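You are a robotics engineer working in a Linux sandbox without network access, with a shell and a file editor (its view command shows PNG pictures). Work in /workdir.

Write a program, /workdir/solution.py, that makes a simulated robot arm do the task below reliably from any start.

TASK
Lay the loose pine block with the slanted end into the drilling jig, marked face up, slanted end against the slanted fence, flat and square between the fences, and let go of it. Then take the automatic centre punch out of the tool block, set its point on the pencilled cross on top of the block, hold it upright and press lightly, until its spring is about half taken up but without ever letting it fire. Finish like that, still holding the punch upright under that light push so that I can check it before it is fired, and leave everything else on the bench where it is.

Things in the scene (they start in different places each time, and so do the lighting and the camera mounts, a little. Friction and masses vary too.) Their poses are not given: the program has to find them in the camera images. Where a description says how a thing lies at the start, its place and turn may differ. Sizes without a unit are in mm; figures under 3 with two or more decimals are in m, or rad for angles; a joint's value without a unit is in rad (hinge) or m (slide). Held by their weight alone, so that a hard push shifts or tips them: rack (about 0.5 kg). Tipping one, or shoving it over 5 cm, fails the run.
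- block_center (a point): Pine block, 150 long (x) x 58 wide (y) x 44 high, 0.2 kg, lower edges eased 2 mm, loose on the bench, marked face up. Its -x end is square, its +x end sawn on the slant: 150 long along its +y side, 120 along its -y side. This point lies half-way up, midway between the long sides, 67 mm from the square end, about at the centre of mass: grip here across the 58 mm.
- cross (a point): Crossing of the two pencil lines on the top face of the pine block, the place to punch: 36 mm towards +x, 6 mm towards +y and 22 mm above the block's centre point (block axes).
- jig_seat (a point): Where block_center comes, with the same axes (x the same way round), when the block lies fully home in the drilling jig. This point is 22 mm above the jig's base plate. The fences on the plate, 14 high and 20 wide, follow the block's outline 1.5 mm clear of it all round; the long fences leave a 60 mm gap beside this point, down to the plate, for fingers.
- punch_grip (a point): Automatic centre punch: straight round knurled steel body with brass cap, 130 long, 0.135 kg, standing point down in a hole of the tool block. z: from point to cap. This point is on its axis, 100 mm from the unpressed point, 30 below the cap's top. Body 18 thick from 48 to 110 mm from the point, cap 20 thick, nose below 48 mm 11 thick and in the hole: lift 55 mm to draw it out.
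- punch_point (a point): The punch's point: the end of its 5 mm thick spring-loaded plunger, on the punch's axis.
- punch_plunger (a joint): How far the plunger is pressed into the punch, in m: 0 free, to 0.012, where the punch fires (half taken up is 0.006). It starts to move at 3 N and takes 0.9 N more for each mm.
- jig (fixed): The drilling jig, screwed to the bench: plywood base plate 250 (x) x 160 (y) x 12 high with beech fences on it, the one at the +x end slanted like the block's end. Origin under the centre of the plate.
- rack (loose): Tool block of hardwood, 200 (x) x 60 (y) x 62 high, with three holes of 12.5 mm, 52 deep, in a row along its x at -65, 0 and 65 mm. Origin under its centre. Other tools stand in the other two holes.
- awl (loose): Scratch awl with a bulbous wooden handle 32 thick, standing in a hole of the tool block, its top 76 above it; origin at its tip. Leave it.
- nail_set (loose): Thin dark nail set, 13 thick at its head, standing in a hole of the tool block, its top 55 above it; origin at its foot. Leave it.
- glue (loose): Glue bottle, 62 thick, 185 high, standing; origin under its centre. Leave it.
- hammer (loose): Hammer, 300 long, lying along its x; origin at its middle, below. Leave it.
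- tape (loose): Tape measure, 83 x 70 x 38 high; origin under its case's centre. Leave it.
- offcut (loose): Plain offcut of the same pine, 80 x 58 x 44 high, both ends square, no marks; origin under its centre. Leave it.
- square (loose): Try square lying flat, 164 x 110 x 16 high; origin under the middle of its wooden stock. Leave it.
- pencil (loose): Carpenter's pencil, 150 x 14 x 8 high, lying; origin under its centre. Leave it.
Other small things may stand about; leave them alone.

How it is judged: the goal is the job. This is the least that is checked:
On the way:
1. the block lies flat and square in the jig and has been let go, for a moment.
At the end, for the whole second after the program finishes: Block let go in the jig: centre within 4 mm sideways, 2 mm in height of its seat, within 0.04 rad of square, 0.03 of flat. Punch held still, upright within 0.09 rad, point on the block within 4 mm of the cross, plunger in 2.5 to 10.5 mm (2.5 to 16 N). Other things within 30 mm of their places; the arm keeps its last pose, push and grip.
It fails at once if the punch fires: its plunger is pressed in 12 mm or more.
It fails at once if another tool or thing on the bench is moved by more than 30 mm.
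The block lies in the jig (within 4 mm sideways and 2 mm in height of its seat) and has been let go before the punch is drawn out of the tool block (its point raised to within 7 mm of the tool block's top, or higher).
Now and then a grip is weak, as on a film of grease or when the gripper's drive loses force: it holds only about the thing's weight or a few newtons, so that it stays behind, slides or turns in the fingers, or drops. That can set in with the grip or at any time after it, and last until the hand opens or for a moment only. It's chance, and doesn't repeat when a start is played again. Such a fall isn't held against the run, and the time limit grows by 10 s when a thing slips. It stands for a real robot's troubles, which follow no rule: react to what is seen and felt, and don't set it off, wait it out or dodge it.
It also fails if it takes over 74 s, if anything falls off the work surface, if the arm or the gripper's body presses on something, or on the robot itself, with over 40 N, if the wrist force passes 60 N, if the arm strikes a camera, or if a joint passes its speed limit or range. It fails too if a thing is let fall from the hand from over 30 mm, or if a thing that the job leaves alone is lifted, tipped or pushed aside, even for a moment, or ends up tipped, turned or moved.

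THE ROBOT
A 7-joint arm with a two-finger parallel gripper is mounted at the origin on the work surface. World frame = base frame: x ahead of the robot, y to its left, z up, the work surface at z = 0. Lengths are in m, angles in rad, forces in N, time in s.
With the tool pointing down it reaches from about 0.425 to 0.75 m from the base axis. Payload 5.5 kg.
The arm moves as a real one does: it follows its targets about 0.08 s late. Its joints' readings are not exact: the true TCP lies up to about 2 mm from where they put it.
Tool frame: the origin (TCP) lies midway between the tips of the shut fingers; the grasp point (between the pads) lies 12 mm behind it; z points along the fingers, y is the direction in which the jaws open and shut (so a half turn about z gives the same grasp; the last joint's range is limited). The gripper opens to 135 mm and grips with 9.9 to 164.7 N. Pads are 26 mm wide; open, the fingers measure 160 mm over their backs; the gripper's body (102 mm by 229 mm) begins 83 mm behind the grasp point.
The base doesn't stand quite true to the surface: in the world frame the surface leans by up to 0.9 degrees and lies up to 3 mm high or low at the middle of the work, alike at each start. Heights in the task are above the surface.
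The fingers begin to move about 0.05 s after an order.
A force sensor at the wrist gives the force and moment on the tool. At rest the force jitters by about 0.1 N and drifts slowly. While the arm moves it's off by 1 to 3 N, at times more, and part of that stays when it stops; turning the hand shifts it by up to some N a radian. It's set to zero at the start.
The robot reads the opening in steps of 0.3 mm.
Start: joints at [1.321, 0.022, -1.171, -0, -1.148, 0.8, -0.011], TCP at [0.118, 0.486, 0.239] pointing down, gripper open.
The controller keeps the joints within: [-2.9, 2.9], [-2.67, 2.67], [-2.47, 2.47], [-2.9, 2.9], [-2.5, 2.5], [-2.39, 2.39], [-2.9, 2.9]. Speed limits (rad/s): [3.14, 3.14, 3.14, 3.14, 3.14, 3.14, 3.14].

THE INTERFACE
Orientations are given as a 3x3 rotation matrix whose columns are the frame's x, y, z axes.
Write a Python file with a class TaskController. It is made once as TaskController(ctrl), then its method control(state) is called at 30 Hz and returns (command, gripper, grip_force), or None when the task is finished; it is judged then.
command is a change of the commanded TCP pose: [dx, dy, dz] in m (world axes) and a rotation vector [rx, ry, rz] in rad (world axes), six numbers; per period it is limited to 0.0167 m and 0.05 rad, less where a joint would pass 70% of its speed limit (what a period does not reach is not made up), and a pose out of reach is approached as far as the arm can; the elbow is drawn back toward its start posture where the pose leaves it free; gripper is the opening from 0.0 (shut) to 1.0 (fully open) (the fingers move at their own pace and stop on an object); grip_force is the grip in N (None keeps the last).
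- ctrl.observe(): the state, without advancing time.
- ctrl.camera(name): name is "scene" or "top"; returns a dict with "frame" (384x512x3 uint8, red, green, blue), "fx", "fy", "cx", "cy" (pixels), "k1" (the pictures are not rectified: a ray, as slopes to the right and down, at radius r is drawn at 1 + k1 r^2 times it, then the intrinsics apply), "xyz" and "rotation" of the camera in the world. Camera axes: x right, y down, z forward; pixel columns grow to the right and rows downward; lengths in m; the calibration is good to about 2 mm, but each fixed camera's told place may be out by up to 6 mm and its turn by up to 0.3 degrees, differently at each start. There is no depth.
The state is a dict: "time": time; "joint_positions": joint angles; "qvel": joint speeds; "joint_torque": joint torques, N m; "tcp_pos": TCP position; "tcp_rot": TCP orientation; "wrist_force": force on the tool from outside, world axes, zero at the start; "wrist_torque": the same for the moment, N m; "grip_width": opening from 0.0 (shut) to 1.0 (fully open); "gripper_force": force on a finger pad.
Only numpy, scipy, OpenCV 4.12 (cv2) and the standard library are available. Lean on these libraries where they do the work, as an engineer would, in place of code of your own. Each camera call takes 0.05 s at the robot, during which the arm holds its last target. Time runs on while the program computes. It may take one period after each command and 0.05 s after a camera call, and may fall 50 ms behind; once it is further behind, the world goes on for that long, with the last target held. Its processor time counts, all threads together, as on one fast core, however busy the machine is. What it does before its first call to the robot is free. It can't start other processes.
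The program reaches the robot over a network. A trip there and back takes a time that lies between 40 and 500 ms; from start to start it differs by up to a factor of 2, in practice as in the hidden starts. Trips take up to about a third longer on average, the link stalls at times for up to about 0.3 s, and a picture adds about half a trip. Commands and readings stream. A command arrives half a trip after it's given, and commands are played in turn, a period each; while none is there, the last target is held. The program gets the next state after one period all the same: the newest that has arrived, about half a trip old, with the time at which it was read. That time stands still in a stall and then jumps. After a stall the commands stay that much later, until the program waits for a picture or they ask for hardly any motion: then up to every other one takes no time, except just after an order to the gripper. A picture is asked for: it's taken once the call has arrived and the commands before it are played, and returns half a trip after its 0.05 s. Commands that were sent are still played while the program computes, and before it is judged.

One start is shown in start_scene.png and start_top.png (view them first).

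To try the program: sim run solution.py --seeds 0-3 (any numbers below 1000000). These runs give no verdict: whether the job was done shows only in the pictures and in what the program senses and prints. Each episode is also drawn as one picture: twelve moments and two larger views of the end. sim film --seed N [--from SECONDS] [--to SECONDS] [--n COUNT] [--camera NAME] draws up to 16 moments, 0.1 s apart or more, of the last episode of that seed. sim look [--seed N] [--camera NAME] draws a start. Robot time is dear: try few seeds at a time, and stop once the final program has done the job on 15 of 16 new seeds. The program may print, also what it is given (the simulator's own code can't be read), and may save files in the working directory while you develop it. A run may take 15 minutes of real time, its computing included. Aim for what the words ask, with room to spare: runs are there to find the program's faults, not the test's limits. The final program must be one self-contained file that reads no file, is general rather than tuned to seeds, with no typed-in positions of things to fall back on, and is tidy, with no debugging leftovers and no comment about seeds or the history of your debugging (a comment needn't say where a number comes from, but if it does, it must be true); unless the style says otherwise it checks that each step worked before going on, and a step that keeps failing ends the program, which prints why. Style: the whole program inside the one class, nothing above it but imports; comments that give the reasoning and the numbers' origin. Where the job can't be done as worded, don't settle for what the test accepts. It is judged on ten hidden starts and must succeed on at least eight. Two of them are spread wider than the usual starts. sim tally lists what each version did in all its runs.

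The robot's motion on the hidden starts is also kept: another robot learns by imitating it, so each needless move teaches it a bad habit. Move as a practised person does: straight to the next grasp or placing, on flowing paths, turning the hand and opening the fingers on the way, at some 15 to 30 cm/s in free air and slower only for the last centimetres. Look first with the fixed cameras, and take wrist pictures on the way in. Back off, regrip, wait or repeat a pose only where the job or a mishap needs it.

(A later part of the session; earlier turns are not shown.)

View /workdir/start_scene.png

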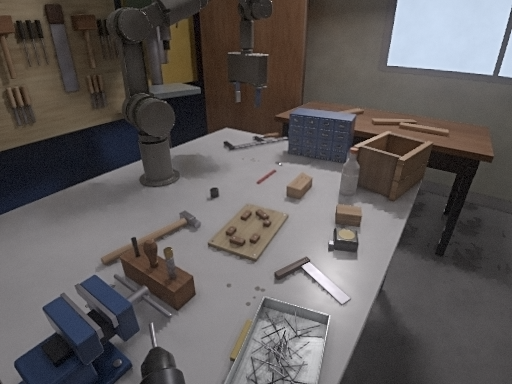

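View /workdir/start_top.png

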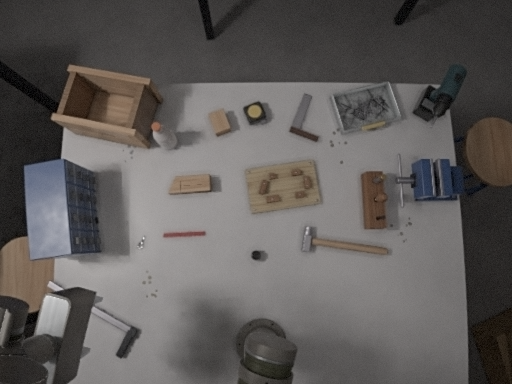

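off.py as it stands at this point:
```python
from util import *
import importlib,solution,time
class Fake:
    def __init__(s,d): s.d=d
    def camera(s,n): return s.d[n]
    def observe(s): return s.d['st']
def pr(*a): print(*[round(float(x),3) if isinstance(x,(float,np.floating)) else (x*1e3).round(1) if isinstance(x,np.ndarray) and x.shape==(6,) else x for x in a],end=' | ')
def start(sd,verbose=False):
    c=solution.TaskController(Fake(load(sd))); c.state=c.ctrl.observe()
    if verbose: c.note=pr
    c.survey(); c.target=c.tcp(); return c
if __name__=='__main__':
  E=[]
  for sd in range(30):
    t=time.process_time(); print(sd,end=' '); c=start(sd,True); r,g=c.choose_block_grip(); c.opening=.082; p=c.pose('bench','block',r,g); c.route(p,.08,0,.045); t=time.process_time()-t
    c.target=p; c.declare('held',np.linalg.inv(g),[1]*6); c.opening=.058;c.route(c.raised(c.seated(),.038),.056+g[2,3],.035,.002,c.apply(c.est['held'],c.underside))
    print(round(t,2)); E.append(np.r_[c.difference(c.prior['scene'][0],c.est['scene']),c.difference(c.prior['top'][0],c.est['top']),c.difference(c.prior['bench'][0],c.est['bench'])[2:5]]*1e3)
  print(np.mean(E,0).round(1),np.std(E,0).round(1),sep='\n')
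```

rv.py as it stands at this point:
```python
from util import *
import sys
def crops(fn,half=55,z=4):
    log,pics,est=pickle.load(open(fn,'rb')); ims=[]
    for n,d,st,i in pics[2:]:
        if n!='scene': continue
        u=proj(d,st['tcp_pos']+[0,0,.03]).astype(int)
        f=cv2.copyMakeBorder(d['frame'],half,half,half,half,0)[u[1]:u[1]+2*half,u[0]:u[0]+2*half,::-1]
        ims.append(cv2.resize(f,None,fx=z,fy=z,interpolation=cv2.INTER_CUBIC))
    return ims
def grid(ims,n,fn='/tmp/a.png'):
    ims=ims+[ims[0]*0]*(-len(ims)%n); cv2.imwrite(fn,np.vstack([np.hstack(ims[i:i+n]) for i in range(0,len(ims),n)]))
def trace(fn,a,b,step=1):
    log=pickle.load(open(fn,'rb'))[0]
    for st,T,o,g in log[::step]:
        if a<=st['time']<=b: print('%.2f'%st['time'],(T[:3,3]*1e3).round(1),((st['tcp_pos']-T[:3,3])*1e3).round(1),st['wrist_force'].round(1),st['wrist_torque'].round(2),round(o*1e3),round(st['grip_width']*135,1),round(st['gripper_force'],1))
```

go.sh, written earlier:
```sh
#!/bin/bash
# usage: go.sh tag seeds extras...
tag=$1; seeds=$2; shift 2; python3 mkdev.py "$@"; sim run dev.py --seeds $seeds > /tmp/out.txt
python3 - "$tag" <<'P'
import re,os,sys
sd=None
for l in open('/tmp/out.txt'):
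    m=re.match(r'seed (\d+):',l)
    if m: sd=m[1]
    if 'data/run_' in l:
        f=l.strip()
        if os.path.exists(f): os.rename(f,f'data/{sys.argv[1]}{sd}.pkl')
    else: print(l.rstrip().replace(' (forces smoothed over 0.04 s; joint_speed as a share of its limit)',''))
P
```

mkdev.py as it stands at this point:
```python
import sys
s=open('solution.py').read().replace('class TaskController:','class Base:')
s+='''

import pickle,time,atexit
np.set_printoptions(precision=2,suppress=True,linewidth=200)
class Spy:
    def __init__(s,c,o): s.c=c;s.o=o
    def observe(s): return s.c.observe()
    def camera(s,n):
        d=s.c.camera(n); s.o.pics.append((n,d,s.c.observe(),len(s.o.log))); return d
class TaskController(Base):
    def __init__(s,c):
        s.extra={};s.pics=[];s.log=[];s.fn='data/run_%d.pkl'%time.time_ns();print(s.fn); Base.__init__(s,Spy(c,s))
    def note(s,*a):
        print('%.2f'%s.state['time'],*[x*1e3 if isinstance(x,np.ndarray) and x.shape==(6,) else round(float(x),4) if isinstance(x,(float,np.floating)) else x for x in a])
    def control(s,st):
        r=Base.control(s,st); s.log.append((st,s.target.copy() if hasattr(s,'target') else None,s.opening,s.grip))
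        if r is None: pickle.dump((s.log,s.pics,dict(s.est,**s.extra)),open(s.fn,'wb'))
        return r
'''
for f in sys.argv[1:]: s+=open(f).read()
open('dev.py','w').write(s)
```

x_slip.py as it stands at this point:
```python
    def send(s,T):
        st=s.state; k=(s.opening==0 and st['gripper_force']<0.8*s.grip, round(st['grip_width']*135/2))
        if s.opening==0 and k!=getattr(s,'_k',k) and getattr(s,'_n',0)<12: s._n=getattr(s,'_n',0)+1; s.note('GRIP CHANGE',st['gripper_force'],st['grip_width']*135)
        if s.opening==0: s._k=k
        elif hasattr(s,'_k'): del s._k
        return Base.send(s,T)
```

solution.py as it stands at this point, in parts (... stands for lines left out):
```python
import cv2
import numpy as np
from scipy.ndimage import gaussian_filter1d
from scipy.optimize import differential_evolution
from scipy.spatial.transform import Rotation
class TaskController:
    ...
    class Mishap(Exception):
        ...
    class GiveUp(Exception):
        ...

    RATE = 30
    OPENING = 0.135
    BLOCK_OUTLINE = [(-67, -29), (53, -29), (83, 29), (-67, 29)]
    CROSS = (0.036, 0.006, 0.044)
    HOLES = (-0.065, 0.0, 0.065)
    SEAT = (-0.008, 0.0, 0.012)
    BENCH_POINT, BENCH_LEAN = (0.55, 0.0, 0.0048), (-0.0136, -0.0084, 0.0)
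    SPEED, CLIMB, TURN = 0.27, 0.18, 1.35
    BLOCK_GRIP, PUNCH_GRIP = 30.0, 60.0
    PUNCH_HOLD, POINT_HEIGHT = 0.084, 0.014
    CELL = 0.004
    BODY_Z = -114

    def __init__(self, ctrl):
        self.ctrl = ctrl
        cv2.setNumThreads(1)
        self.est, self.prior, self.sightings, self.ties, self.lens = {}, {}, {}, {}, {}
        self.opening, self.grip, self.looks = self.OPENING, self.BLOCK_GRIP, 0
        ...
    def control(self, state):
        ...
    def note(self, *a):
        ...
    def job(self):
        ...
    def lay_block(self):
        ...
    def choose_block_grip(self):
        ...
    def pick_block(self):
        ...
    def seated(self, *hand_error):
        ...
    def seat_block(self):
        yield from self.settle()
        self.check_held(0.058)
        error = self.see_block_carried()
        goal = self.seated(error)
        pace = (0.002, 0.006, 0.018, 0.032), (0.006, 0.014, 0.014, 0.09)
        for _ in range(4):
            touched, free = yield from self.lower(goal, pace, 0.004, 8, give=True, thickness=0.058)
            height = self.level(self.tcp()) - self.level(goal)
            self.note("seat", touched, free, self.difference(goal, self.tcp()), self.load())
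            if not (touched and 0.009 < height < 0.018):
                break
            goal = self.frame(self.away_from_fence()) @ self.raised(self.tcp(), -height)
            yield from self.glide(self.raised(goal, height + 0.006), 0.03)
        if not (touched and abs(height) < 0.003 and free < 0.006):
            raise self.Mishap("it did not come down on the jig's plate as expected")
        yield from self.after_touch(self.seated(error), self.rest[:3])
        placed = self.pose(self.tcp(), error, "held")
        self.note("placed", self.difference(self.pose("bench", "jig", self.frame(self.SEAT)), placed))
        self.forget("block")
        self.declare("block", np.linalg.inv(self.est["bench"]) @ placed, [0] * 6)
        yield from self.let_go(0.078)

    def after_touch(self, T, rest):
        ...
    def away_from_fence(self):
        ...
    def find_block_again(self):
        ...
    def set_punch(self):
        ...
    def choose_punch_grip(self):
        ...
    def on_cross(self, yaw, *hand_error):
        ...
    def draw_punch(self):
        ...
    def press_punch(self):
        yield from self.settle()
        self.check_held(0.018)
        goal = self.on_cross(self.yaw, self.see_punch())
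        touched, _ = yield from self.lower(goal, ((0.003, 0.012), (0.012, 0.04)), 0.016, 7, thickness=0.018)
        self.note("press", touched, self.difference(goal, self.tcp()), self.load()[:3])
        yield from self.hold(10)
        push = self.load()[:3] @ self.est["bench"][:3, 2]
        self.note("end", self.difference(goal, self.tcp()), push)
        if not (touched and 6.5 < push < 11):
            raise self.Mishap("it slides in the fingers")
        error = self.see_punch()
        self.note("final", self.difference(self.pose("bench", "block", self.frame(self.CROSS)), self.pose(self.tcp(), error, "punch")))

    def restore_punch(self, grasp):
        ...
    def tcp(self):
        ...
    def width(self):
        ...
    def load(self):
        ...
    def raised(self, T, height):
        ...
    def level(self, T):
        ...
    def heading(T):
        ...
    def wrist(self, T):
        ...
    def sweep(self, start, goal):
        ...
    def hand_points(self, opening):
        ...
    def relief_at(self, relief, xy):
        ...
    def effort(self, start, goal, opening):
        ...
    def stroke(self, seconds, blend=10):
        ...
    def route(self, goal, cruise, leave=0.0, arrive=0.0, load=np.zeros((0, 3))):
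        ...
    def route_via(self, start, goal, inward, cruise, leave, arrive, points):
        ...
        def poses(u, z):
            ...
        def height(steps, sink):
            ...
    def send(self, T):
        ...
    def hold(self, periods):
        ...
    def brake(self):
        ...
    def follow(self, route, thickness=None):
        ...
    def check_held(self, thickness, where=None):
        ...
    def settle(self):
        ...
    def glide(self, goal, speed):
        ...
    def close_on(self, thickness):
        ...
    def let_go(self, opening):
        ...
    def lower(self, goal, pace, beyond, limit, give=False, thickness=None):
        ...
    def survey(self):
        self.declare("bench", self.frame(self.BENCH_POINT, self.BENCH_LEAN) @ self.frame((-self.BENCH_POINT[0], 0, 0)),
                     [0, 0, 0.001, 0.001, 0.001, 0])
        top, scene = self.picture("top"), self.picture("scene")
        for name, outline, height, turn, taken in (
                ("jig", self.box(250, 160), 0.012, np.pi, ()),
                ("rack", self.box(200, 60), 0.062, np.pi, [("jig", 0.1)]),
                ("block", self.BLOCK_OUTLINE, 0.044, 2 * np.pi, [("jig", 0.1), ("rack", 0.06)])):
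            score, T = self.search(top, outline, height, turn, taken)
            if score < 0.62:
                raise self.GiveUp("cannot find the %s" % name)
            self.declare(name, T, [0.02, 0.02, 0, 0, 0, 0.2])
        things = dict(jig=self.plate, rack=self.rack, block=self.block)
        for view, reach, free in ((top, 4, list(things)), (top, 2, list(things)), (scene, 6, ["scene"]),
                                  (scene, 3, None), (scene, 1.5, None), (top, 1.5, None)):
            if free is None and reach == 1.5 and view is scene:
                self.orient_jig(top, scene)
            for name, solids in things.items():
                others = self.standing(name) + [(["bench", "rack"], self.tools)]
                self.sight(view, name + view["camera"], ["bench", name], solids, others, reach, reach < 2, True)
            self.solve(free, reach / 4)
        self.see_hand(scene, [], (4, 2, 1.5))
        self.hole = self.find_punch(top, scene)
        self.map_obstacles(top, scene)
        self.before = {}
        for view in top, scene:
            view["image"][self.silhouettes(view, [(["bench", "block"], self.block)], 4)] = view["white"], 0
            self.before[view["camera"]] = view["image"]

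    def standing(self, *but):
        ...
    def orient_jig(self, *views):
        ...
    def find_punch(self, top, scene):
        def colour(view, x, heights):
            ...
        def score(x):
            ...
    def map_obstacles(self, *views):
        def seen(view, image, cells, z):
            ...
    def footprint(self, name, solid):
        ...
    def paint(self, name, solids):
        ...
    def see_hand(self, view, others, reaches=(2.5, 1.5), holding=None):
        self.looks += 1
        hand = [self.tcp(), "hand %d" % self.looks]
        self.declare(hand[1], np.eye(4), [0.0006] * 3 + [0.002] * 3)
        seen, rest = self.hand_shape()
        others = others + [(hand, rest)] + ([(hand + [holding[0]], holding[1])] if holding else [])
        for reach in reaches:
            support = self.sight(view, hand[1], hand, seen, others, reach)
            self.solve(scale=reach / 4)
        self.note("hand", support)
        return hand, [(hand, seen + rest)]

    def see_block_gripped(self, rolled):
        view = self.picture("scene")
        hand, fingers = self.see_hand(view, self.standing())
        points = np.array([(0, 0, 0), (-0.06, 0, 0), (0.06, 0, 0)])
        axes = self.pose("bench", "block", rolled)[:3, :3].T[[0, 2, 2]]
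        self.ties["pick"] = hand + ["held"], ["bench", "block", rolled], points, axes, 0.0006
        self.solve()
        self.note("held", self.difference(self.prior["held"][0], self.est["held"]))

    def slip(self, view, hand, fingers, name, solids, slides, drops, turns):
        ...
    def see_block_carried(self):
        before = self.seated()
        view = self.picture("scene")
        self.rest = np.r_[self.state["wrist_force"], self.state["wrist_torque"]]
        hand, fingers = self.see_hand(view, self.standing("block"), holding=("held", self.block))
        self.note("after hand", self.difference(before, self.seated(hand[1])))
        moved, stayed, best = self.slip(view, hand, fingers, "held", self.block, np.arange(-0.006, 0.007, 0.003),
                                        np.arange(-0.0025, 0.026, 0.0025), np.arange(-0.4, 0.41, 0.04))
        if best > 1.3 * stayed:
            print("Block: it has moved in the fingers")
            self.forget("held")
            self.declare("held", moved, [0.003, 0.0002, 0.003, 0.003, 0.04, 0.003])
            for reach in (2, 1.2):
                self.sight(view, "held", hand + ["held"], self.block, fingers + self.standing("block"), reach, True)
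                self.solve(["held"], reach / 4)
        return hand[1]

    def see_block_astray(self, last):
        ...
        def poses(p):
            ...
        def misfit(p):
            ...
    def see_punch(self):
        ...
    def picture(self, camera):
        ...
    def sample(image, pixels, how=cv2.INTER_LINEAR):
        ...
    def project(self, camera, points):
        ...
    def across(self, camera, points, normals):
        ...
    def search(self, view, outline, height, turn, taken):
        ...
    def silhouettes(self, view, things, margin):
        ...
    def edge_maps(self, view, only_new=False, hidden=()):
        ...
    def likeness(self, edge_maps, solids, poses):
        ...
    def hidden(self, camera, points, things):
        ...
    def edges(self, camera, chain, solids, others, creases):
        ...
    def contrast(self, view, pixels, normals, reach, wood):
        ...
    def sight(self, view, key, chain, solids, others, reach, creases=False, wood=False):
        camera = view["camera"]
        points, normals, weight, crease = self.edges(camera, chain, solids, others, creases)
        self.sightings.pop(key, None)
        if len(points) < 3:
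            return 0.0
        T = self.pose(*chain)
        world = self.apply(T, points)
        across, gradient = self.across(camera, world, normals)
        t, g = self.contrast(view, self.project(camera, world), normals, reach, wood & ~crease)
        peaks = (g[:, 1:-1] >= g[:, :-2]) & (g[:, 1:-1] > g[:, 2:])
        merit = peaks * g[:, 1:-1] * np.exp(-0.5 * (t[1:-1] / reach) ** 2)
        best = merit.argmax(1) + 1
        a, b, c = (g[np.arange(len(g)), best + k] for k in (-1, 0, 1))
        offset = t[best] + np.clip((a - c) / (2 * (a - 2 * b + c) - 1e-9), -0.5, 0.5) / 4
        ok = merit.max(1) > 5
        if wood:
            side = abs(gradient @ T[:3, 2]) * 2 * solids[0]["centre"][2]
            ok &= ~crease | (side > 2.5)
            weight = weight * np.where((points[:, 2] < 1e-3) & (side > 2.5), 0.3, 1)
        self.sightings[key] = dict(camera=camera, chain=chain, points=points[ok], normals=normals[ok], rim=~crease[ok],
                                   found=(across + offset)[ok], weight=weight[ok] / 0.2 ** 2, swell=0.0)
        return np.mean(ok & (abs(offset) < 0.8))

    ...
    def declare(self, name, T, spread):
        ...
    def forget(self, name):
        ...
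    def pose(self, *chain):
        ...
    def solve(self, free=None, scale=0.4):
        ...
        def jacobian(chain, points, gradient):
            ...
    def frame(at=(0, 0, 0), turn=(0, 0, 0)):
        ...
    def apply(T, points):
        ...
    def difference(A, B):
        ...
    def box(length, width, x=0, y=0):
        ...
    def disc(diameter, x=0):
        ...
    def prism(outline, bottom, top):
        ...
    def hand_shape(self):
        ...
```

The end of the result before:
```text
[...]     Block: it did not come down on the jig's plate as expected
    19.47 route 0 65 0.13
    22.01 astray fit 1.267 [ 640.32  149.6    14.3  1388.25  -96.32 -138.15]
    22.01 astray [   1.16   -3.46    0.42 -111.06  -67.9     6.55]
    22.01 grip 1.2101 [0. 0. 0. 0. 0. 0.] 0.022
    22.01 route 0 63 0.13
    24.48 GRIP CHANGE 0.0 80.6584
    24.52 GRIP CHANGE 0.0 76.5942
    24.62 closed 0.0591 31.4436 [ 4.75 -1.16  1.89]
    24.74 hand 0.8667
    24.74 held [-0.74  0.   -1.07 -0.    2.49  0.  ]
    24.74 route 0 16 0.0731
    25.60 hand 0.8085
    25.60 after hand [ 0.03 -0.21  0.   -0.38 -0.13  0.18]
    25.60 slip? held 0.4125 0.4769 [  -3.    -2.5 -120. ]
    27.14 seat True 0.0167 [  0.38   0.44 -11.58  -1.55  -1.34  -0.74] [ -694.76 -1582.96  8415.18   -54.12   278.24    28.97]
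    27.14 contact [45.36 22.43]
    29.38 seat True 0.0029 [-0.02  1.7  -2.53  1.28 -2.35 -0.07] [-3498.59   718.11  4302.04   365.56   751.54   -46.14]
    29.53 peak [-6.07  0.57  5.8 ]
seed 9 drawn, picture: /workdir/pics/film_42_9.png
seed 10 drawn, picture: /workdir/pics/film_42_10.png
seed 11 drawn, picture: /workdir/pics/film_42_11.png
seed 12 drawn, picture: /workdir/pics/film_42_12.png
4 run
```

```bash
cd /workdir; sed -i 's/,0.04,3)/,0.04)/; s/,0.02,3)/,0.02)/g' x_probe.py
python3 - <<'E'
s=open('mkdev.py').read()
s=s.replace("        r=Base.control(s,st); s.log","""        try: r=Base.control(s,st)
        except Exception:
            import traceback; print(traceback.format_exc()[-900:]); r=None
        s.log""").replace("isinstance(x,np.ndarray) and x.shape==(6,)","isinstance(x,np.ndarray) and x.shape==(6,) and abs(x).max()<2.9")
open('mkdev.py','w').write(s)
s=open('x_slip.py').read()
s=s.replace("if s.opening==0 and k!=","if s.opening==0 and getattr(s,'_c',0) and k!=").replace("        elif hasattr(s,'_k'): del s._k","        elif hasattr(s,'_k'): del s._k; s._c=0\n        if s.opening==0 and st['gripper_force']>0.8*s.grip: s._c=1").replace(",k) and getattr",",k) and getattr")
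open('x_slip.py','w').write(s)
s=open('solution.py').read()
s=s.replace("abs(height) < 0.003 and free < 0.006","height < 0.008 and free < 0.009").replace("self.load())\n            if not","self.load()[:3])\n            if not")
open('solution.py','w').write(s)
E
cat > x_touch.py <<'E'
    def set_punch(s):
        B=s.pose('bench','block'); T=s.raised(s.target,0.036)
        yield from s.glide(T,0.1); s.opening=0; yield from s.hold(12); s.rest=np.r_[s.state['wrist_force'],s.state['wrist_torque']]
        G=s.raised(T,0.056-s.level(T))
        yield from s.lower(G,((0.003,0.008),(0.004,0.014)),0.006,2); print('TOUCH top of block, nominal bench level mm %.2f'%(1e3*(np.linalg.inv(s.prior['bench'][0])@s.tcp())[2,3]-56),'est bench %.2f'%(1e3*(s.level(s.tcp())-.056)))
        s.picture('scene')
E
./go.sh g 9-11 x_probe.py x_slip.py x_touch.py | grep -vE "route|jig way|punch |hand 0|grip "; ./go.sh g 13-17 x_probe.py x_slip.py x_touch.py | grep -vE "route|jig way|punch |hand 0|grip "
```

```text
seed 9: ran (23.81 s, 0.56 s of it while the program computed)
  peaks: {'wrist_N': 15.61, 'joint_speed': 0.31}
  printed:
    4.93 closed 0.0578 29.9744 [-1.86 -0.75 -0.54]
    5.08 held [ 0.98 -0.   -0.14  0.   -0.94 -0.  ]
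    7.41 after hand [ 0.03  0.8   0.69 -0.15  0.38 -0.18]
    7.41 slip? held 0.3998 0.4262 [   0.     7.5 -120. ]
    9.66 seat True 0.0008 [ 0.03  0.1  -0.79  0.14 -1.51  0.38] [-1.61  0.72  6.36]
    9.82 peak [-4.83  1.11 15.17]
    TRUTH seat minus estimate (block axes) x 1.71 y -0.46, play x 3.59 y 2.38
    19.09 placed [ 1.94 -0.57  0.79  0.15  1.52 -0.64]
    TOUCH top of block, nominal bench level mm -0.27 est bench -0.23
seed 10: ran (21.41 s, 0.58 s of it while the program computed)
  peaks: {'wrist_N': 21.69, 'joint_speed': 0.21}
  printed:
    3.57 closed 0.0578 29.9872 [-1.5  -0.73  2.48]
    3.82 held [ 0.1   0.   -0.73  0.    1.27  0.  ]
    6.35 after hand [-0.17 -0.34  0.58  0.11 -0.14 -0.26]
    6.35 slip? held 0.495 0.5316 [  3.    2.5 120. ]
    8.14 seat True 0.001 [ 0.07 -1.   -0.66 -4.11 -0.08  0.25] [-5.46  4.23 22.38]
    8.32 peak [-7.67  1.54 22.84]
    TRUTH seat minus estimate (block axes) x -0.49 y -2.48, play x 3.39 y 3.16
    16.55 placed [-0.17 -2.58  0.62 -0.37 -0.97  0.23]
    TOUCH top of block, nominal bench level mm -0.33 est bench -0.31
seed 11: ran (26.51 s, 0.5 s of it while the program computed)
  peaks: {'wrist_N': 14.18, 'joint_speed': 0.29}
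  printed:
    5.62 closed 0.0578 30.064 [-2.37 -0.9  -0.53]
    5.92 held [-1.11  0.   -0.18 -0.    0.05  0.  ]
    8.90 after hand [ 0.15 -0.53  0.83  0.99  0.22 -0.27]
    8.90 slip? held 0.5151 0.5316 [ -6.    2.5 120. ]
    9.81 seat True 0.0145 [ -0.68   0.07 -14.04   0.4   -1.52  -1.98] [ 0.2  -2.23  8.61]
    9.81 contact [35.48 15.88]
    11.13 seat True 0.0129 [  0.7    0.72 -11.79  -2.53   1.46  -0.27] [-3.71 -8.37 10.42]
    11.13 contact [67.85 -9.39]
    13.33 seat True 0.0025 [-0.22 -0.1  -2.43  0.41 -1.92  0.48] [0.09 0.86 3.47]
    13.51 peak [-0.34  3.62  9.67]
    TRUTH seat minus estimate (block axes) x -5.29 y -2.52, play x 4.02 y 3.14
    21.83 placed [-5.1  -2.62  1.8  -0.36 -1.18  0.52]
    TOUCH top of block, nominal bench level mm -0.30 est bench 0.19
seed 9 drawn, picture: /workdir/pics/film_45_9.png
seed 10 drawn, picture: /workdir/pics/film_45_10.png
seed 11 drawn, picture: /workdir/pics/film_45_11.png
3 run
seed 13: ran (21.25 s, 0.5 s of it while the program computed)
  peaks: {'wrist_N': 17.13, 'joint_speed': 0.54}
  printed:
    3.48 closed 0.0578 29.9942 [0.28 1.34 0.16]
    3.62 held [ 0.08 -0.   -0.59  0.    1.14 -0.  ]
    5.74 after hand [-0.12 -0.59  0.56 -0.69  0.56  0.2 ]
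    5.74 slip? held 0.4714 0.4935 [-3.   2.5 80. ]
    8.10 seat True 0.0008 [-0.22 -0.36 -0.71 -0.8  -1.96  0.11] [-1.22  1.25  3.97]
    8.28 peak [-4.21  2.4  14.14]
    8.50 GRIP CHANGE 21.5398 57.8365
    8.80 GRIP CHANGE 29.9999 57.8365
    TRUTH seat minus estimate (block axes) x -0.47 y -1.32, play x 3.11 y 2.53
    16.31 placed [-0.06 -1.59  2.59 -0.16 -0.99 -0.65]
    TOUCH top of block, nominal bench level mm -0.27 est bench -0.07
seed 14: ran (23.56 s, 0.5 s of it while the program computed)
  peaks: {'wrist_N': 23.55, 'joint_speed': 0.21}
  printed:
    5.47 closed 0.0578 29.9954 [0.46 0.58 1.59]
    5.67 held [-2.7   0.   -0.61 -0.    2.58 -0.  ]
    8.33 GRIP CHANGE 20.7306 57.8365
    8.55 after hand [ 0.14  0.09  0.41  0.28 -0.11 -0.08]
    8.55 slip? held 0.3746 0.3956 [   6.    17.5 -320. ]
    8.55 GRIP CHANGE 30.0004 57.8365
    10.22 seat True 0.0052 [ 0.17 -0.41 -4.78  0.49 -0.85 -0.05] [-0.45  2.86  9.97]
    10.39 peak [-2.09  3.01 13.48]
    TRUTH seat minus estimate (block axes) x -1.38 y -1.65, play x 3.34 y 2.91
    18.52 placed [-0.8  -1.84  4.03 -0.99 -1.29  1.22]
    TOUCH top of block, nominal bench level mm -0.28 est bench 0.24
seed 15: ran (24.31 s, 0.48 s of it while the program computed)
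  peaks: {'wrist_N': 14.49, 'joint_speed': 0.21}
  printed:
    5.09 closed 0.0578 29.9909 [-0.62 -0.35  1.43]
    5.23 held [ 0.59 -0.   -0.59 -0.    2.22 -0.  ]
    8.03 after hand [-0.58 -0.57  0.16  0.03  0.89  0.32]
    8.03 slip? held 0.5218 0.5293 [ 0.  0. 40.]
    10.13 seat True 0.0002 [ 0.62 -1.05  0.06 -4.59  1.17 -0.13] [-5.6   2.01  8.88]
    10.30 peak [-8.21  4.37  5.01]
    TRUTH seat minus estimate (block axes) x -1.09 y -1.34, play x 3.67 y 1.78
    19.63 placed [-0.33 -1.13 -0.15  0.31 -2.24  0.2 ]
    TOUCH top of block, nominal bench level mm -0.28 est bench -0.14
seed 16: ran (22.62 s, 0.48 s of it while the program computed)
  peaks: {'wrist_N': 34.6, 'joint_speed': 0.58}
  printed:
    0.23 hand 1.0
    3.38 closed 0.0578 29.8452 [-0.96 -2.49  1.58]
    3.52 held [ 1.42  0.    0.01 -0.    1.63 -0.  ]
    5.90 after hand [-1.44  0.18  0.15  0.81  0.4  -0.92]
    5.90 slip? held 0.5102 0.533 [-3.   2.5 80. ]
    8.12 seat True 0.0054 [-0.44 -0.03 -2.78 -0.03 -2.53 -0.7 ] [-0.71  0.43  4.48]
    8.30 peak [-1.07  0.17  4.45]
    TRUTH seat minus estimate (block axes) x 6.60 y -1.23, play x 4.02 y 3.16
    17.56 placed [ 7.11 -2.68 10.1  -3.01 -1.68 -0.03]
    TOUCH top of block, nominal bench level mm -0.24 est bench -0.27
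seed 17: ran (26.98 s, 0.53 s of it while the program computed)
  peaks: {'wrist_N': 18.97, 'joint_speed': 0.33}
  printed:
    5.58 closed 0.0578 29.9644 [-0.16 -1.01  0.31]
    5.72 held [ 3.56 -0.   -1.68 -0.    0.32 -0.  ]
    9.14 after hand [1.04 0.31 1.7  0.96 0.38 0.45]
    9.14 slip? held 0.4616 0.4773 [ -6.    2.5 120. ]
    10.21 seat True 0.0139 [ -0.08  -0.36 -13.51   0.86  -1.33  -1.44] [-0.38 -0.26  8.08]
    10.21 contact [40.94  7.18]
    11.76 seat True 0.0122 [  0.53  -0.98 -11.38   3.02   0.55   0.13] [ 2.35 -1.08  8.78]
    11.76 contact [35.48 28.7 ]
    13.96 seat True 0.0026 [ 0.92  0.15 -2.37  1.11 -1.48  0.06] [-0.13  1.36  4.99]
    14.12 peak [-0.32  3.43 10.56]
    TRUTH seat minus estimate (block axes) x -7.03 y -2.74, play x 2.98 y 3.12
    22.02 placed [-7.05 -2.79  2.09  0.27 -1.21 -0.8 ]
    TOUCH top of block, nominal bench level mm -0.22 est bench 0.24
seed 13 drawn, picture: /workdir/pics/film_50_13.png
seed 14 drawn, picture: /workdir/pics/film_50_14.png
seed 15 drawn, picture: /workdir/pics/film_50_15.png
seed 16 drawn, picture: /workdir/pics/film_50_16.png
seed 17 drawn, picture: /workdir/pics/film_50_17.png
5 run
```

```bash
cd /workdir; cat > rep.py <<'E'
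from off import *
class Rep:
    def __init__(s,fn):
        s.log,s.pics,s.est=pickle.load(open(fn,'rb')); s.i=0
    def camera(s,n):
        p=s.pics[s.i]; assert p[0]==n,(p[0],n); s.st=p[2]; s.i+=1; return p[1]
    def observe(s): return s.st
def replay(fn,cls=None,verbose=False):
    r=Rep(fn); c=(cls or solution.TaskController)(r); c.views=[]
    pic=c.picture
    def picture(n): v=pic(n); c.views.append(dict(v,image=v['image'].copy())); return v
    c.picture=picture
    if verbose: c.note=pr
    c.survey(); c.target=c.tcp(); B=c.pose('bench','block')
    st=r.pics[2][2]; flip=0 if st['tcp_rot'][:,0]@B[:3,0]>0 else np.pi
    grip=c.frame((0,0,.016),(0,0,flip))@c.down
    c.take_block(grip) if hasattr(c,'take_block') else c.declare("held", np.linalg.inv(grip), [0.01, 0.0002, 0.005, 0.003, 0.02, 0.003])
    c.see_block_gripped(*([] if hasattr(c,'take_block') else [np.eye(4)])); e=c.see_block_carried()
    c.err=c.difference(c.pose('bench','jig',c.frame(c.SEAT)),c.pose(r.est['truth'],e,'held'))*1e3 if 'truth' in r.est else None
    c.e=e;c.r=r
    return c
def show(c,view,keys,half=45,z=8,cen=None):
    ms=[c.sightings[k] for k in keys if k in c.sightings]
    U=[c.project(view['camera'],c.apply(c.pose(*m['chain']),m['points'])) for m in ms]
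    ce=((np.vstack(U).min(0)+np.vstack(U).max(0))/2).round().astype(int)
    im=cv2.copyMakeBorder(np.clip(view['rgb'][...,::-1]*(190/view['white']),0,255).astype(np.uint8),half,half,half,half,0)[ce[1]:ce[1]+2*half,ce[0]:ce[0]+2*half]
    im=cv2.resize(im,None,fx=z,fy=z,interpolation=cv2.INTER_CUBIC)
    for m,u in zip(ms,U):
        for p,n,d in zip(u,m['normals'],m['found']-(u*m['normals']).sum(1)):
            a=(p-ce+half+.5)*z; t=n[::-1]*[1,-1]*z; b=a+n*d*z
            cv2.line(im,tuple((a-t).astype(int)),tuple((a+t).astype(int)),(0,255,0),1); cv2.circle(im,tuple(b.astype(int)),2,(0,0,255),-1)
    return im
if __name__=='__main__':
    from rv import grid
    ims=[]
    for sd in (11,17,16,10):
        c=replay(f'data/g{sd}.pkl'); print(sd,c.err[:3],[(k,(c.difference(np.eye(4),c.est[k])*1e3).round(1)) for k in c.est if 'hand' in k])
        ims+=[show(c,c.views[0],['blocktop'],32,6),show(c,c.views[1],['blockscene'],32,6),show(c,c.views[2],['hand 2','blockscene'],96,2),show(c,c.views[3],['hand 3','jigscene'],64,3),show(c,c.views[1],['jigscene'],64,3)]
    grid(ims,5)
E
OMP_NUM_THREADS=1 python3 rep.py
```

View /tmp/a.png

```text
11 [-5.2865 -2.5163  1.8017] [('hand 1', array([ 0.1,  0.1,  0.2,  0.2, -0.7,  0.5])), ('hand 2', array([-0.1,  0.2,  0.4,  0.6,  0.9,  0.1])), ('hand 3', array([ 0.1,  0.2, -0.6, -1. , -0. ,  0.3]))]
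17 [-7.0289 -2.744   2.09  ] [('hand 1', array([ 0.1, -0. ,  1.1, -0.3, -0.5,  0.8])), ('hand 2', array([-0.1, -0.2, -0.1, -0.9,  1.5,  0.2])), ('hand 3', array([-0.5, -0. , -1.1, -1.2,  0. ,  0. ]))]
16 [ 6.5995 -1.2277 10.1018] [('hand 1', array([-0.4, -0.4, -0. ,  0.1, -0. , -0.5])), ('hand 2', array([ 0.4, -0.4,  0.4, -0.4, -0.6, -0.3])), ('hand 3', array([ 0.1,  0. , -0.2, -0.8, -0.5,  0.4]))]
10 [-0.4935 -2.4752  0.619 ] [('hand 1', array([-0.3, -0.4,  0.2,  0.2, -0.9, -0.4])), ('hand 2', array([ 0.2,  0.3,  0.2, -0.4,  0.1, -0.2])), ('hand 3', array([ 0. ,  0.1, -0.4, -0.2,  0. , -0.4]))]
```

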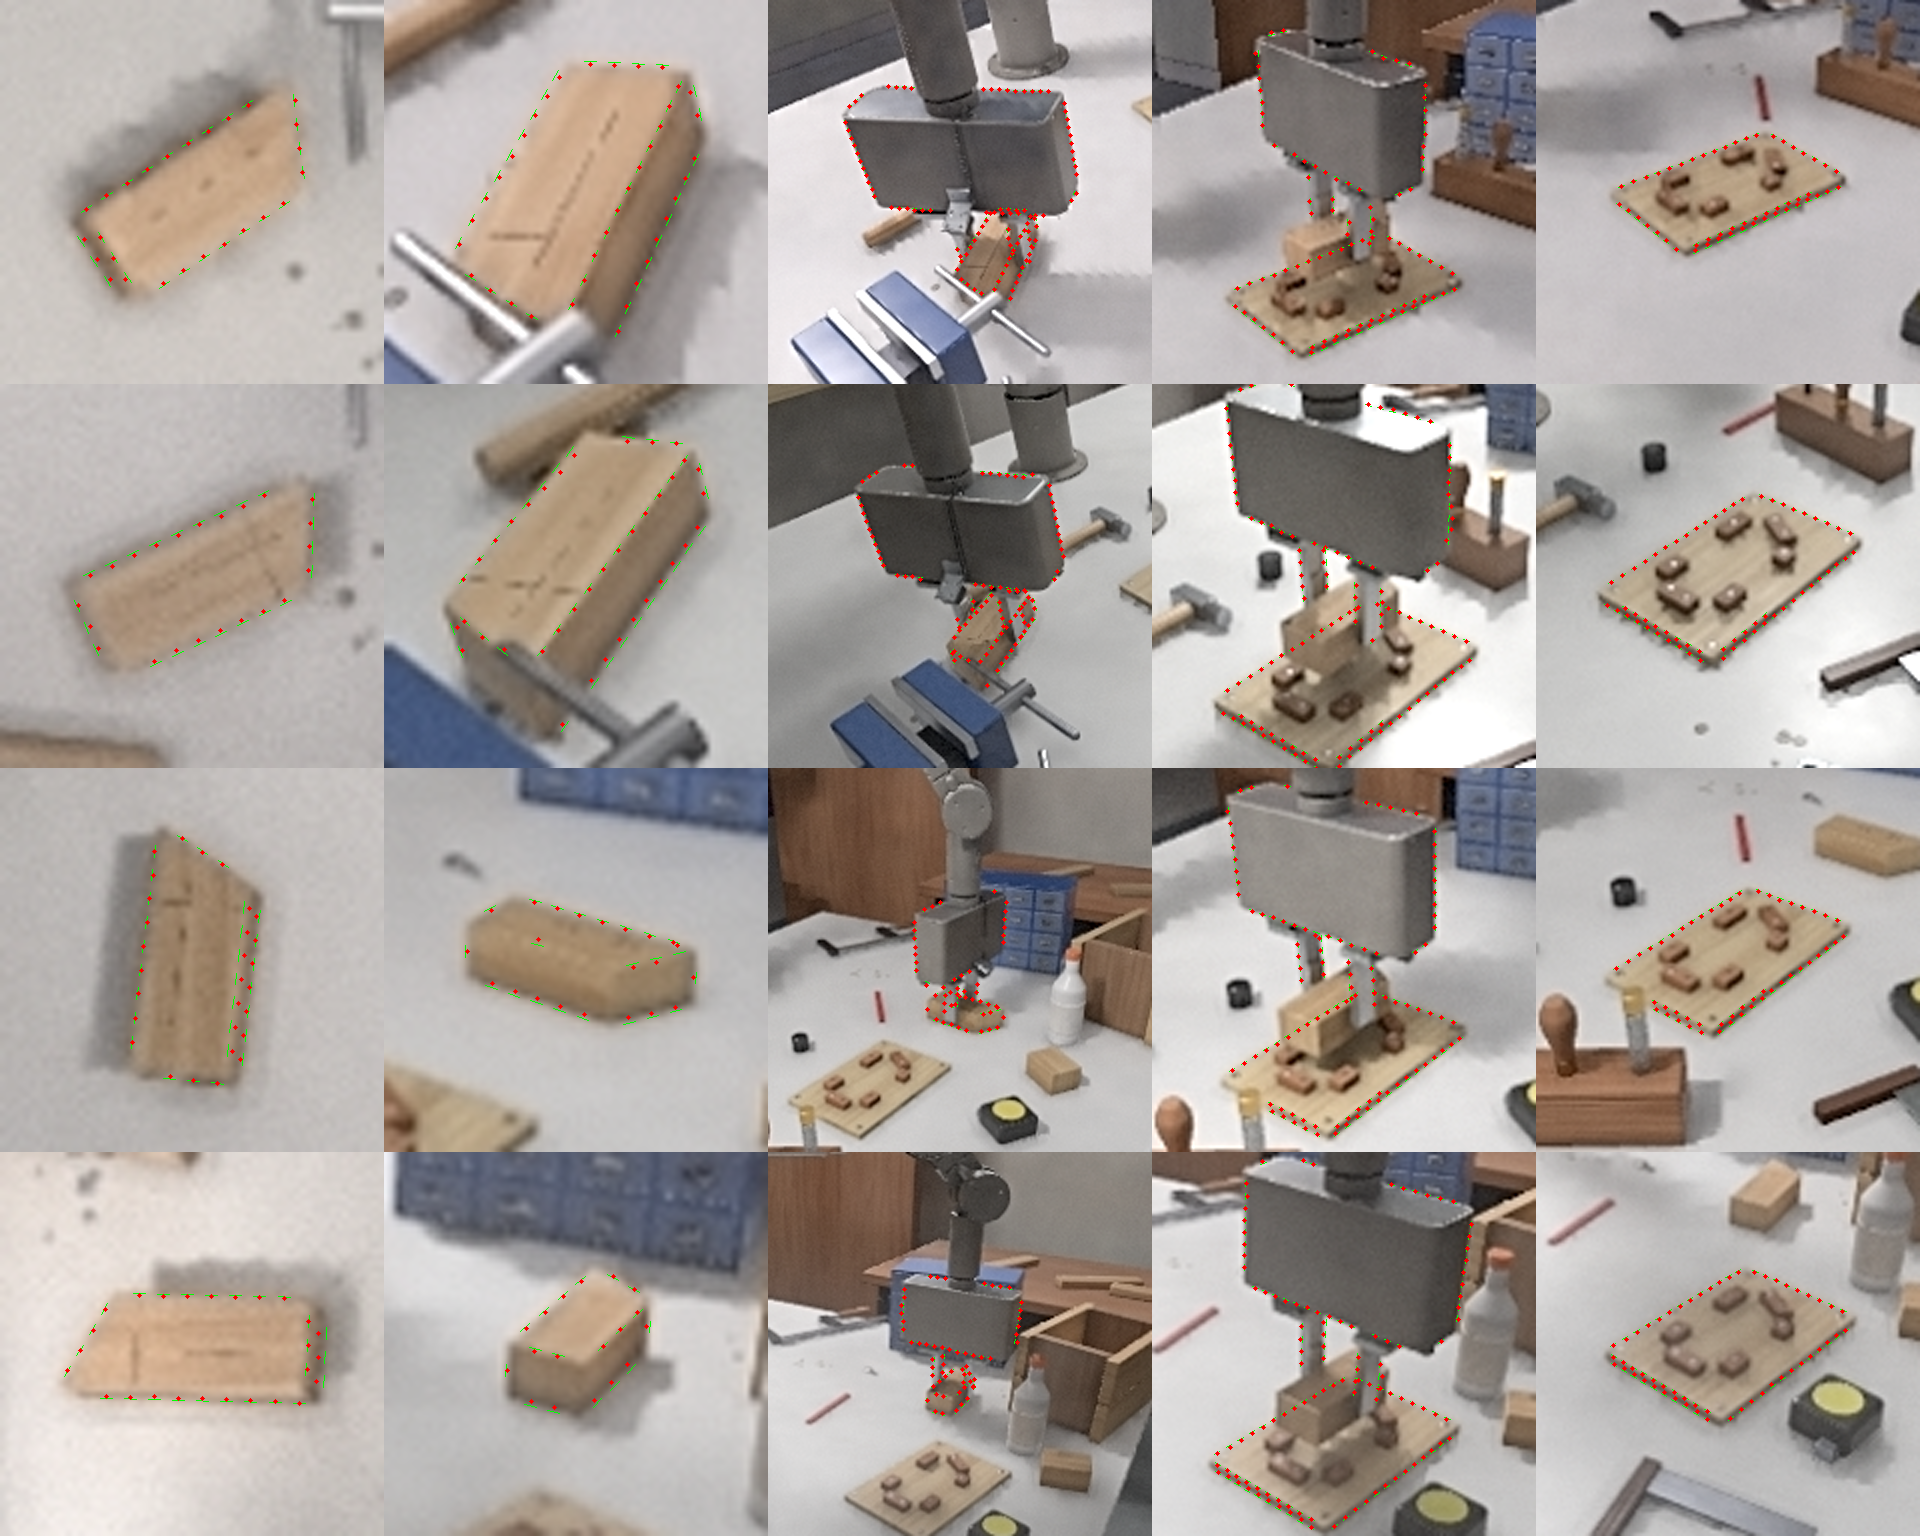

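```bash
cd /workdir; sed -i 's/(0.55, 0.0, 0.0048)/(0.55, 0.0, 0.0045)/; s/\[0, 0, 0.001, 0.001, 0.001, 0\]/[0, 0, 0.0003, 0.0005, 0.0005, 0]/' solution.py; cat > t9.py <<'E'
from rep import *
S=[5,9,10,11,13,14,15,16,17]
for z in (-111,-112.5,-114,-115.5,-117):
    class C(solution.TaskController): BODY_Z=z
    E=[];K=[]
    for sd in S:
        c=replay(f'data/g{sd}.pkl',C); E.append(c.err[:3]); K.append(c.difference(c.prior['scene'][0],c.est['scene'])*1e3)
    E=np.array(E); print(z,'\n',E.T.round(1),np.mean(K,0).round(1))
E
OMP_NUM_THREADS=1 python3 t9.py; python3 -c "
from rv import *
trace('data/g16.pkl',7.2,10.6,3)"
```

```text
-111 
 [[ 1.5  1.5 -1.1 -0.9  3.3  1.7  1.5 11.3 -1.9]
 [-1.3  0.8 -0.2  0.5  0.8  0.1  1.3  1.4 -0. ]
 [ 6.1  1.   0.6  1.6  2.8  4.3  0.3 10.1  2.2]] [ 0.2  0.1 -0.8 -0.7 -0.3  0.1]
-112.5 
 [[ 1.6  1.6 -0.8 -2.9  1.2  0.3  0.1  8.6 -4.3]
 [-1.1  0.2 -1.5 -1.  -0.4 -0.7 -0.1  0.  -1.4]
 [ 5.8  0.9  0.6  1.6  2.7  4.2  0.1 10.   2.2]] [ 0.4 -1.  -0.7 -0.9 -0.5  0.1]
-114 
 [[ 0.4  1.7 -0.3 -5.3 -0.7 -1.2 -1.2  6.  -6.4]
 [-2.2 -0.6 -2.8 -2.4 -1.4 -1.6 -1.5 -1.5 -2.6]
 [ 5.6  0.8  0.5  1.7  2.5  4.  -0.   9.9  2.1]] [ 0.5 -2.  -1.  -0.7 -0.7  0.4]
-115.5 
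 [[-0.8  1.9  0.1 -7.6 -2.6 -2.6 -2.6  3.5 -7.5]
 [-3.3 -1.4 -4.  -4.  -2.6 -2.3 -2.8 -2.8 -3.3]
 [ 5.4  0.8  0.4  1.6  2.4  3.9 -0.2  9.8  1.9]] [ 0.7 -3.3 -0.9 -1.  -0.9  0.6]
-117 
 [[ -2.1   2.    0.5 -10.1  -4.5  -4.1  -4.    1.   -9.8]
 [ -4.5  -2.2  -5.3  -5.8  -3.7  -3.3  -4.   -4.2  -4.4]
 [  5.2   0.7   0.4   1.5   2.2   3.7  -0.4   9.7   1.8]] [ 0.8 -4.4 -1.  -0.9 -1.1  0.8]
7.29 [494.7 -23.8  39.6] [0.1 1.  3.1] [-0.8 -0.9  1.8] [-0.14  0.23 -0.  ] 0 57.8 30.0
7.39 [494.6 -23.8  38.9] [0.2 1.  2.6] [-0.8 -0.9  2.6] [-0.13  0.3   0.02] 0 57.8 30.0
7.50 [494.5 -24.1  37.5] [0.5 2.  2.4] [-0.3  0.1 -1.9] [0.03 0.   0.01] 0 57.8 30.0
7.59 [494.5 -24.3  36.4] [0.3 2.3 2.7] [-0.3 -0.2 -1.3] [0.   0.02 0.01] 0 57.8 30.0
7.69 [494.6 -24.4  35.5] [0.3 2.2 2.5] [ 0.5 -0.1 -2.3] [0.   0.01 0.  ] 0 57.8 30.0
7.79 [494.6 -24.2  35.2] [0.2 1.5 2. ] [-0.8  0.4  2.7] [0.15 0.24 0.01] 0 57.8 30.0
7.89 [494.6 -23.9  34.8] [0.2 1.  1.5] [-0.5 -0.1  2.7] [0.01 0.27 0.03] 0 57.8 30.0
7.94 [494.7 -23.8  34.5] [0.1 0.8 1.4] [-0.5 -0.1  2.4] [0.01 0.28 0.03] 0 57.8 30.0
7.94 [494.7 -23.8  34.2] [0.1 0.8 1.7] [-0.5 -0.1  2.4] [0.01 0.28 0.03] 0 57.8 30.0
8.19 [494.7 -23.8  34.2] [0.1 0.8 1.2] [-0.3 -0.2  2.9] [0.   0.23 0.04] 0 57.8 30.0
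8.30 [494.7 -23.8  34.3] [0.1 0.8 0.6] [-1.1 -0.2  2.7] [0.03 0.36 0.03] 0 57.8 30.0
8.39 [494.7 -23.8  36.2] [ 0.1  0.8 -1.5] [-1.4 -0.1  2.8] [0.02 0.39 0.02] 0 57.8 30.0
8.49 [494.6 -23.7  40. ] [ 0.2  0.7 -5.3] [-1.2  0.1  2.4] [0.03 0.36 0.  ] 0 57.8 30.0
8.59 [494.6 -23.7  42.8] [ 0.2  0.7 -8.1] [-1.2  0.2  2.4] [0.02 0.36 0.01] 0 57.8 30.0
8.69 [494.6 -23.7  43.2] [ 1.3  0.7 -6.9] [ 1.5 -0.3 -2.8] [-0.01 -0.08  0.  ] 0 57.8 30.0
8.79 [494.6 -23.7  43.2] [ 0.1  0.7 -4.8] [ 0.2 -0.4 -2.4] [-0.03 -0.04 -0.02] 0 57.8 30.0
8.82 [494.6 -23.7  43.2] [-0.   0.7 -4.3] [ 1.5 -0.2 -2.6] [ 0.04 -0.25 -0.07] 0 57.8 30.0
9.00 [494.3 -23.7  43.2] [ 0.4  0.7 -1.5] [ 0.4  0.4 -2.2] [-0.01  0.01 -0.01] 0 57.8 30.0
9.09 [493.9 -23.6  43.2] [ 1.   0.6 -0.6] [ 0.5  0.6 -2.1] [ 0.    0.01 -0.  ] 0 57.8 30.0
9.19 [493.4 -23.6  43.2] [1.4 0.6 0. ] [-0.1 -0.1 -2.1] [0.   0.02 0.  ] 0 57.8 30.0
9.29 [493.  -23.5  43.2] [1.9 0.5 0.8] [ 0.3 -0.1 -2.3] [-0.01  0.01  0.  ] 0 57.8 30.0
9.39 [492.5 -23.5  43.2] [2.4 0.5 1.5] [ 0.  -0.1 -2.3] [ 0.    0.01 -0.  ] 0 57.8 30.0
9.49 [492.1 -23.4  43.2] [2.9 0.4 2.2] [-0.  -0.3 -2.2] [0.   0.02 0.01] 0 57.8 30.0
9.59 [491.6 -23.4  43.2] [3.5 0.4 2.8] [ 0.1  0.1 -2.2] [-0.01  0.04 -0.01] 0 57.8 30.0
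9.69 [491.2 -23.4  43.2] [3.4 0.4 3. ] [-0.1 -0.1 -2. ] [-0.   -0.01  0.01] 0 57.8 30.0
9.80 [491.6 -23.4  43.2] [ 2.5 -0.1  2.8] [10.1  0.9 -1.4] [ 0.18 -2.68 -0.06] 0 57.8 30.0
9.89 [493.2 -23.6  43.2] [ 0.8 -0.1  3. ] [11.7 -0.1 -1.4] [-0.01 -3.17 -0.03] 0 57.8 30.0
9.99 [494.4 -23.7  43.2] [-0.5  0.   3. ] [11.5  0.  -1.5] [ 0.02 -3.08 -0.04] 0 57.8 30.0
10.09 [494.6 -23.7  43.2] [-0.7  0.1  3. ] [11.3  0.1 -1.6] [ 0.03 -3.08 -0.04] 0 57.8 30.0
10.19 [494.6 -23.7  43.2] [-0.7  0.   3. ] [11.6  0.1 -1.4] [ 0.02 -3.09 -0.05] 0 57.8 30.0
10.29 [495.  -23.7  43.2] [-1.1  0.1  3. ] [11.5  0.  -1.4] [ 0.02 -3.07 -0.05] 0 57.8 30.0
10.40 [495.5 -23.8  43.2] [-1.5  0.1  3. ] [ 8.6  0.2 -1.3] [ 0.04 -2.28 -0.09] 0 57.8 30.0
10.50 [495.9 -23.8  43.2] [-1.9  0.1  2.8] [ 7.1 -0.7  0. ] [-0.15 -1.86 -0.06] 0 57.8 30.0
10.59 [496.4 -23.8  43.2] [-2.3  0.2  2.6] [ 5.3 -0.3 -0.3] [-0.13 -1.45 -0.08] 0 57.8 30.0
```

```bash
cd /workdir; sed -i 's/BODY_Z = -114/BODY_Z = -111.5/' solution.py; cat > t9.py <<'E'
from rep import *
S=[5,9,10,11,13,14,15,17]
R={}
for sd in S+[16]:
    c=replay(f'data/g{sd}.pkl')
    for k,m in c.sightings.items():
        P=c.apply(c.pose(*m['chain']),m['points']); a,G=c.across(m['camera'],P,m['normals']); r=m['found']-a; mm=r/np.linalg.norm(G,axis=1)*1e3; z=m['points'][:,2]*1e3
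        if 'hand' in k:
            cl=np.where(z<-232,'top',np.where(abs(z-c.BODY_Z)<.1,'bot',np.where(z<-111,'vert',np.where(z>-1,'tip',np.where(m['normals'][:,0]>0,'fingR','fingL')))))
            cl=np.where(cl=='vert',np.where(m['normals'][:,0]>0,'vertR','vertL'),cl)
        else: cl=np.where(~m['rim'],'crease',np.where(z<1,'bot','top'))
        for x in set(cl): R.setdefault((k,str(x)),[]).append((np.median(mm[cl==x]),(cl==x).sum()))
for k in sorted(R): a=np.array(R[k]); print(k,len(a),'n',a[:,1].mean().round(),'mean mm',a[:,0].mean().round(2),'sd',a[:,0].std().round(2))
E
OMP_NUM_THREADS=1 python3 t9.py
```

```text
('blockscene', 'bot') 9 n 10.0 mean mm -2.17 sd 0.68
('blockscene', 'crease') 9 n 11.0 mean mm 0.45 sd 1.01
('blockscene', 'top') 9 n 15.0 mean mm -1.21 sd 0.32
('blocktop', 'bot') 9 n 11.0 mean mm -1.77 sd 0.9
('blocktop', 'crease') 5 n 5.0 mean mm 0.73 sd 1.18
('blocktop', 'top') 9 n 12.0 mean mm -0.86 sd 0.44
('hand 1', 'bot') 9 n 6.0 mean mm 0.92 sd 0.35
('hand 1', 'fingL') 9 n 8.0 mean mm 0.01 sd 1.15
('hand 1', 'fingR') 9 n 8.0 mean mm 0.99 sd 0.43
('hand 1', 'top') 9 n 4.0 mean mm 0.45 sd 0.97
('hand 1', 'vertL') 9 n 6.0 mean mm 0.36 sd 0.63
('hand 1', 'vertR') 9 n 6.0 mean mm -0.26 sd 1.49
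('hand 2', 'bot') 9 n 10.0 mean mm 0.55 sd 0.55
('hand 2', 'fingL') 7 n 5.0 mean mm 0.1 sd 0.5
('hand 2', 'fingR') 9 n 4.0 mean mm 0.5 sd 0.62
('hand 2', 'tip') 6 n 1.0 mean mm -0.15 sd 0.35
('hand 2', 'top') 9 n 8.0 mean mm 0.57 sd 0.75
('hand 2', 'vertL') 9 n 9.0 mean mm 0.0 sd 0.68
('hand 2', 'vertR') 8 n 9.0 mean mm 0.25 sd 0.6
('hand 3', 'bot') 9 n 13.0 mean mm 0.61 sd 0.39
('hand 3', 'fingL') 9 n 8.0 mean mm -0.17 sd 0.24
('hand 3', 'fingR') 9 n 7.0 mean mm -0.04 sd 0.49
('hand 3', 'tip') 1 n 1.0 mean mm -1.21 sd 0.0
('hand 3', 'top') 9 n 9.0 mean mm 1.09 sd 0.37
('hand 3', 'vertL') 9 n 8.0 mean mm 0.28 sd 0.33
('hand 3', 'vertR') 9 n 9.0 mean mm 0.0 sd 0.46
('jigscene', 'bot') 9 n 22.0 mean mm -1.69 sd 0.52
('jigscene', 'crease') 9 n 11.0 mean mm 1.08 sd 0.79
('jigscene', 'top') 9 n 20.0 mean mm -1.42 sd 0.39
('jigtop', 'bot') 8 n 18.0 mean mm -0.08 sd 0.51
('jigtop', 'top') 9 n 34.0 mean mm -0.06 sd 0.23
('rackscene', 'bot') 9 n 12.0 mean mm -1.96 sd 0.4
('rackscene', 'crease') 9 n 11.0 mean mm -0.55 sd 0.61
('rackscene', 'top') 9 n 9.0 mean mm -1.75 sd 0.56
('racktop', 'bot') 9 n 12.0 mean mm -2.88 sd 1.0
('racktop', 'crease') 9 n 11.0 mean mm 0.19 sd 0.78
('racktop', 'top') 9 n 10.0 mean mm -1.0 sd 0.62
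```

```bash
cd /workdir; cat > t9.py <<'E'
from rep import *
S=[5,9,10,11,13,14,15,17]
src=open('solution.py').read()
def variant(name,*subs):
    s=src
    for a,b in subs:
        assert a in s,a; s=s.replace(a,b)
    ns={}; exec(s,ns); E=np.array([replay(f'data/g{sd}.pkl',ns['TaskController']).err[:2] for sd in S])
    print(name.ljust(22),E[:,0].round(1),E[:,1].round(1),'sd',E.std(0).round(2),'mean',E.mean(0).round(2),flush=True)
H=("[0.0006] * 3 + [0.002] * 3","[0.0012, 0.0012, 0.0003] + [0.002] * 3")
H2=("[0.0006] * 3 + [0.002] * 3","[0.0003, 0.0003, 0.0003] + [0.002] * 3")
G=("""0.0006
        self.solve()""","""0.0006
        self.solve()
        for reach in (2,1.5):
            self.sight(view,'gripped',hand+['held'],self.block,fingers+self.standing('block'),reach,True,True); self.solve()""")
G2=(G[0],G[1].replace('True,True','True,False'))
K=("""        if best > 1.3 * stayed:""","""        for reach in (1.5,1.2):
            self.sight(view,'carried',hand+['held'],self.block,fingers+self.standing('block'),reach,True); self.solve()
        if best > 1.3 * stayed:""")
SW=("0.3 ** -2","0.6 ** -2")
NC=("ok &= ~crease | (side > 2.5)","ok &= ~crease | (side > 4)")
F=("        self.see_hand(scene, [], (4, 2, 1.5))","""        for view in top,scene:
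            self.sight(view,'fence'+view['camera'],['bench','jig'],self.fences,self.standing('jig'),1.2)
        self.see_hand(scene, [], (4, 2, 1.5))""")
BW=("(side > 2.5), 0.3, 1)","(side > 2.5), 0.1, 1)")
if __name__=='__main__':
  from concurrent.futures import ProcessPoolExecutor as P
  V=[('base',),('loose xy',H),('tight',H2),('gripped',G),('gripped luma',G2),('carried',K),('swell',SW),('nocrease',NC),('fences',F),('botw',BW),('G+K',G,K),('H+G+K',H,G,K)]
  with P(4) as p: [f.result() for f in [p.submit(variant,*v) for v in V]]
E
OMP_NUM_THREADS=1 python3 t9.py
```

```text
loose xy               [ 2.4  2.8 -0.2 -1.4  3.   1.7  1.1 -1. ] [-0.3  0.9 -0.5  0.6  0.7  0.   0.9  0.5] sd [1.63 0.51] mean [1.05 0.36]
tight                  [ 2.6  1.4 -1.2 -1.4  3.   1.4  1.3 -3.2] [-0.3  0.4 -0.4 -0.1  0.6 -0.   0.7 -0.6] sd [2.03 0.46] mean [0.49 0.05]
base                   [ 2.4  1.6 -1.  -1.6  2.6  1.3  1.  -2.5] [-0.3  0.6 -0.7 -0.   0.5 -0.2  0.8 -0.5] sd [1.79 0.5 ] mean [0.46 0.01]
gripped                [ 2.1  1.8 -0.  -2.5  1.9  1.3  0.8 -4.5] [-0.4  0.4 -0.7 -0.4  0.2 -0.6  0.5 -1.1] sd [2.22 0.53] mean [ 0.11 -0.25]
gripped luma           [ 2.7  1.5 -0.4 -1.4  1.2  0.4  0.8 -2.9] [-0.8  0.4 -1.  -0.  -0.1 -0.8  0.3 -0.7] sd [1.65 0.52] mean [ 0.24 -0.35]
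swell                  [ 2.5  1.6 -1.3 -1.6  2.5  1.4  1.1 -0.8] [-0.3  0.6 -0.6  0.1  0.5 -0.1  1.1  0.5] sd [1.57 0.51] mean [0.66 0.22]
nocrease               [ 0.7  1.3 -0.3 -1.9  1.9 -0.   0.1 -3.3] [-1.7  0.6 -0.6 -0.9  0.5 -0.2  0.7 -0.8] sd [1.59 0.78] mean [-0.19 -0.31]
carried                [ 2.4  1.   0.  -1.1  2.4 -1.3  1.2 -1.1] [-0.2  0.4 -1.2 -0.2  0.1 -1.1  0.1 -0.2] sd [1.43 0.54] mean [ 0.44 -0.29]
fences                 [ 1.6  0.6 -1.3 -2.1  1.4  2.2  1.  -2.4] [-0.1  0.9  0.3 -0.4  0.7  0.9  1.7 -0.1] sd [1.66 0.65] mean [0.13 0.49]
botw                   [ 1.4  1.5 -0.8 -1.7  3.   5.8  1.3 -2.5] [-1.5  0.6 -0.7  0.2  0.5 -0.4  0.8 -0.5] sd [2.48 0.74] mean [ 0.99 -0.12]
G+K                    [ 2.1  1.2  0.  -1.1  2.1 -0.3  1.1 -1.3] [-0.3  0.4 -1.1 -0.3 -0.  -1.   0.  -0.3] sd [1.26 0.48] mean [ 0.47 -0.32]
H+G+K                  [ 2.3  1.7  0.5 -0.7  2.7 -1.6  1.1 -0.1] [-0.2  0.6 -0.8  0.3  0.3 -1.4  0.1  0.7] sd [1.39 0.69] mean [ 0.74 -0.04]
```

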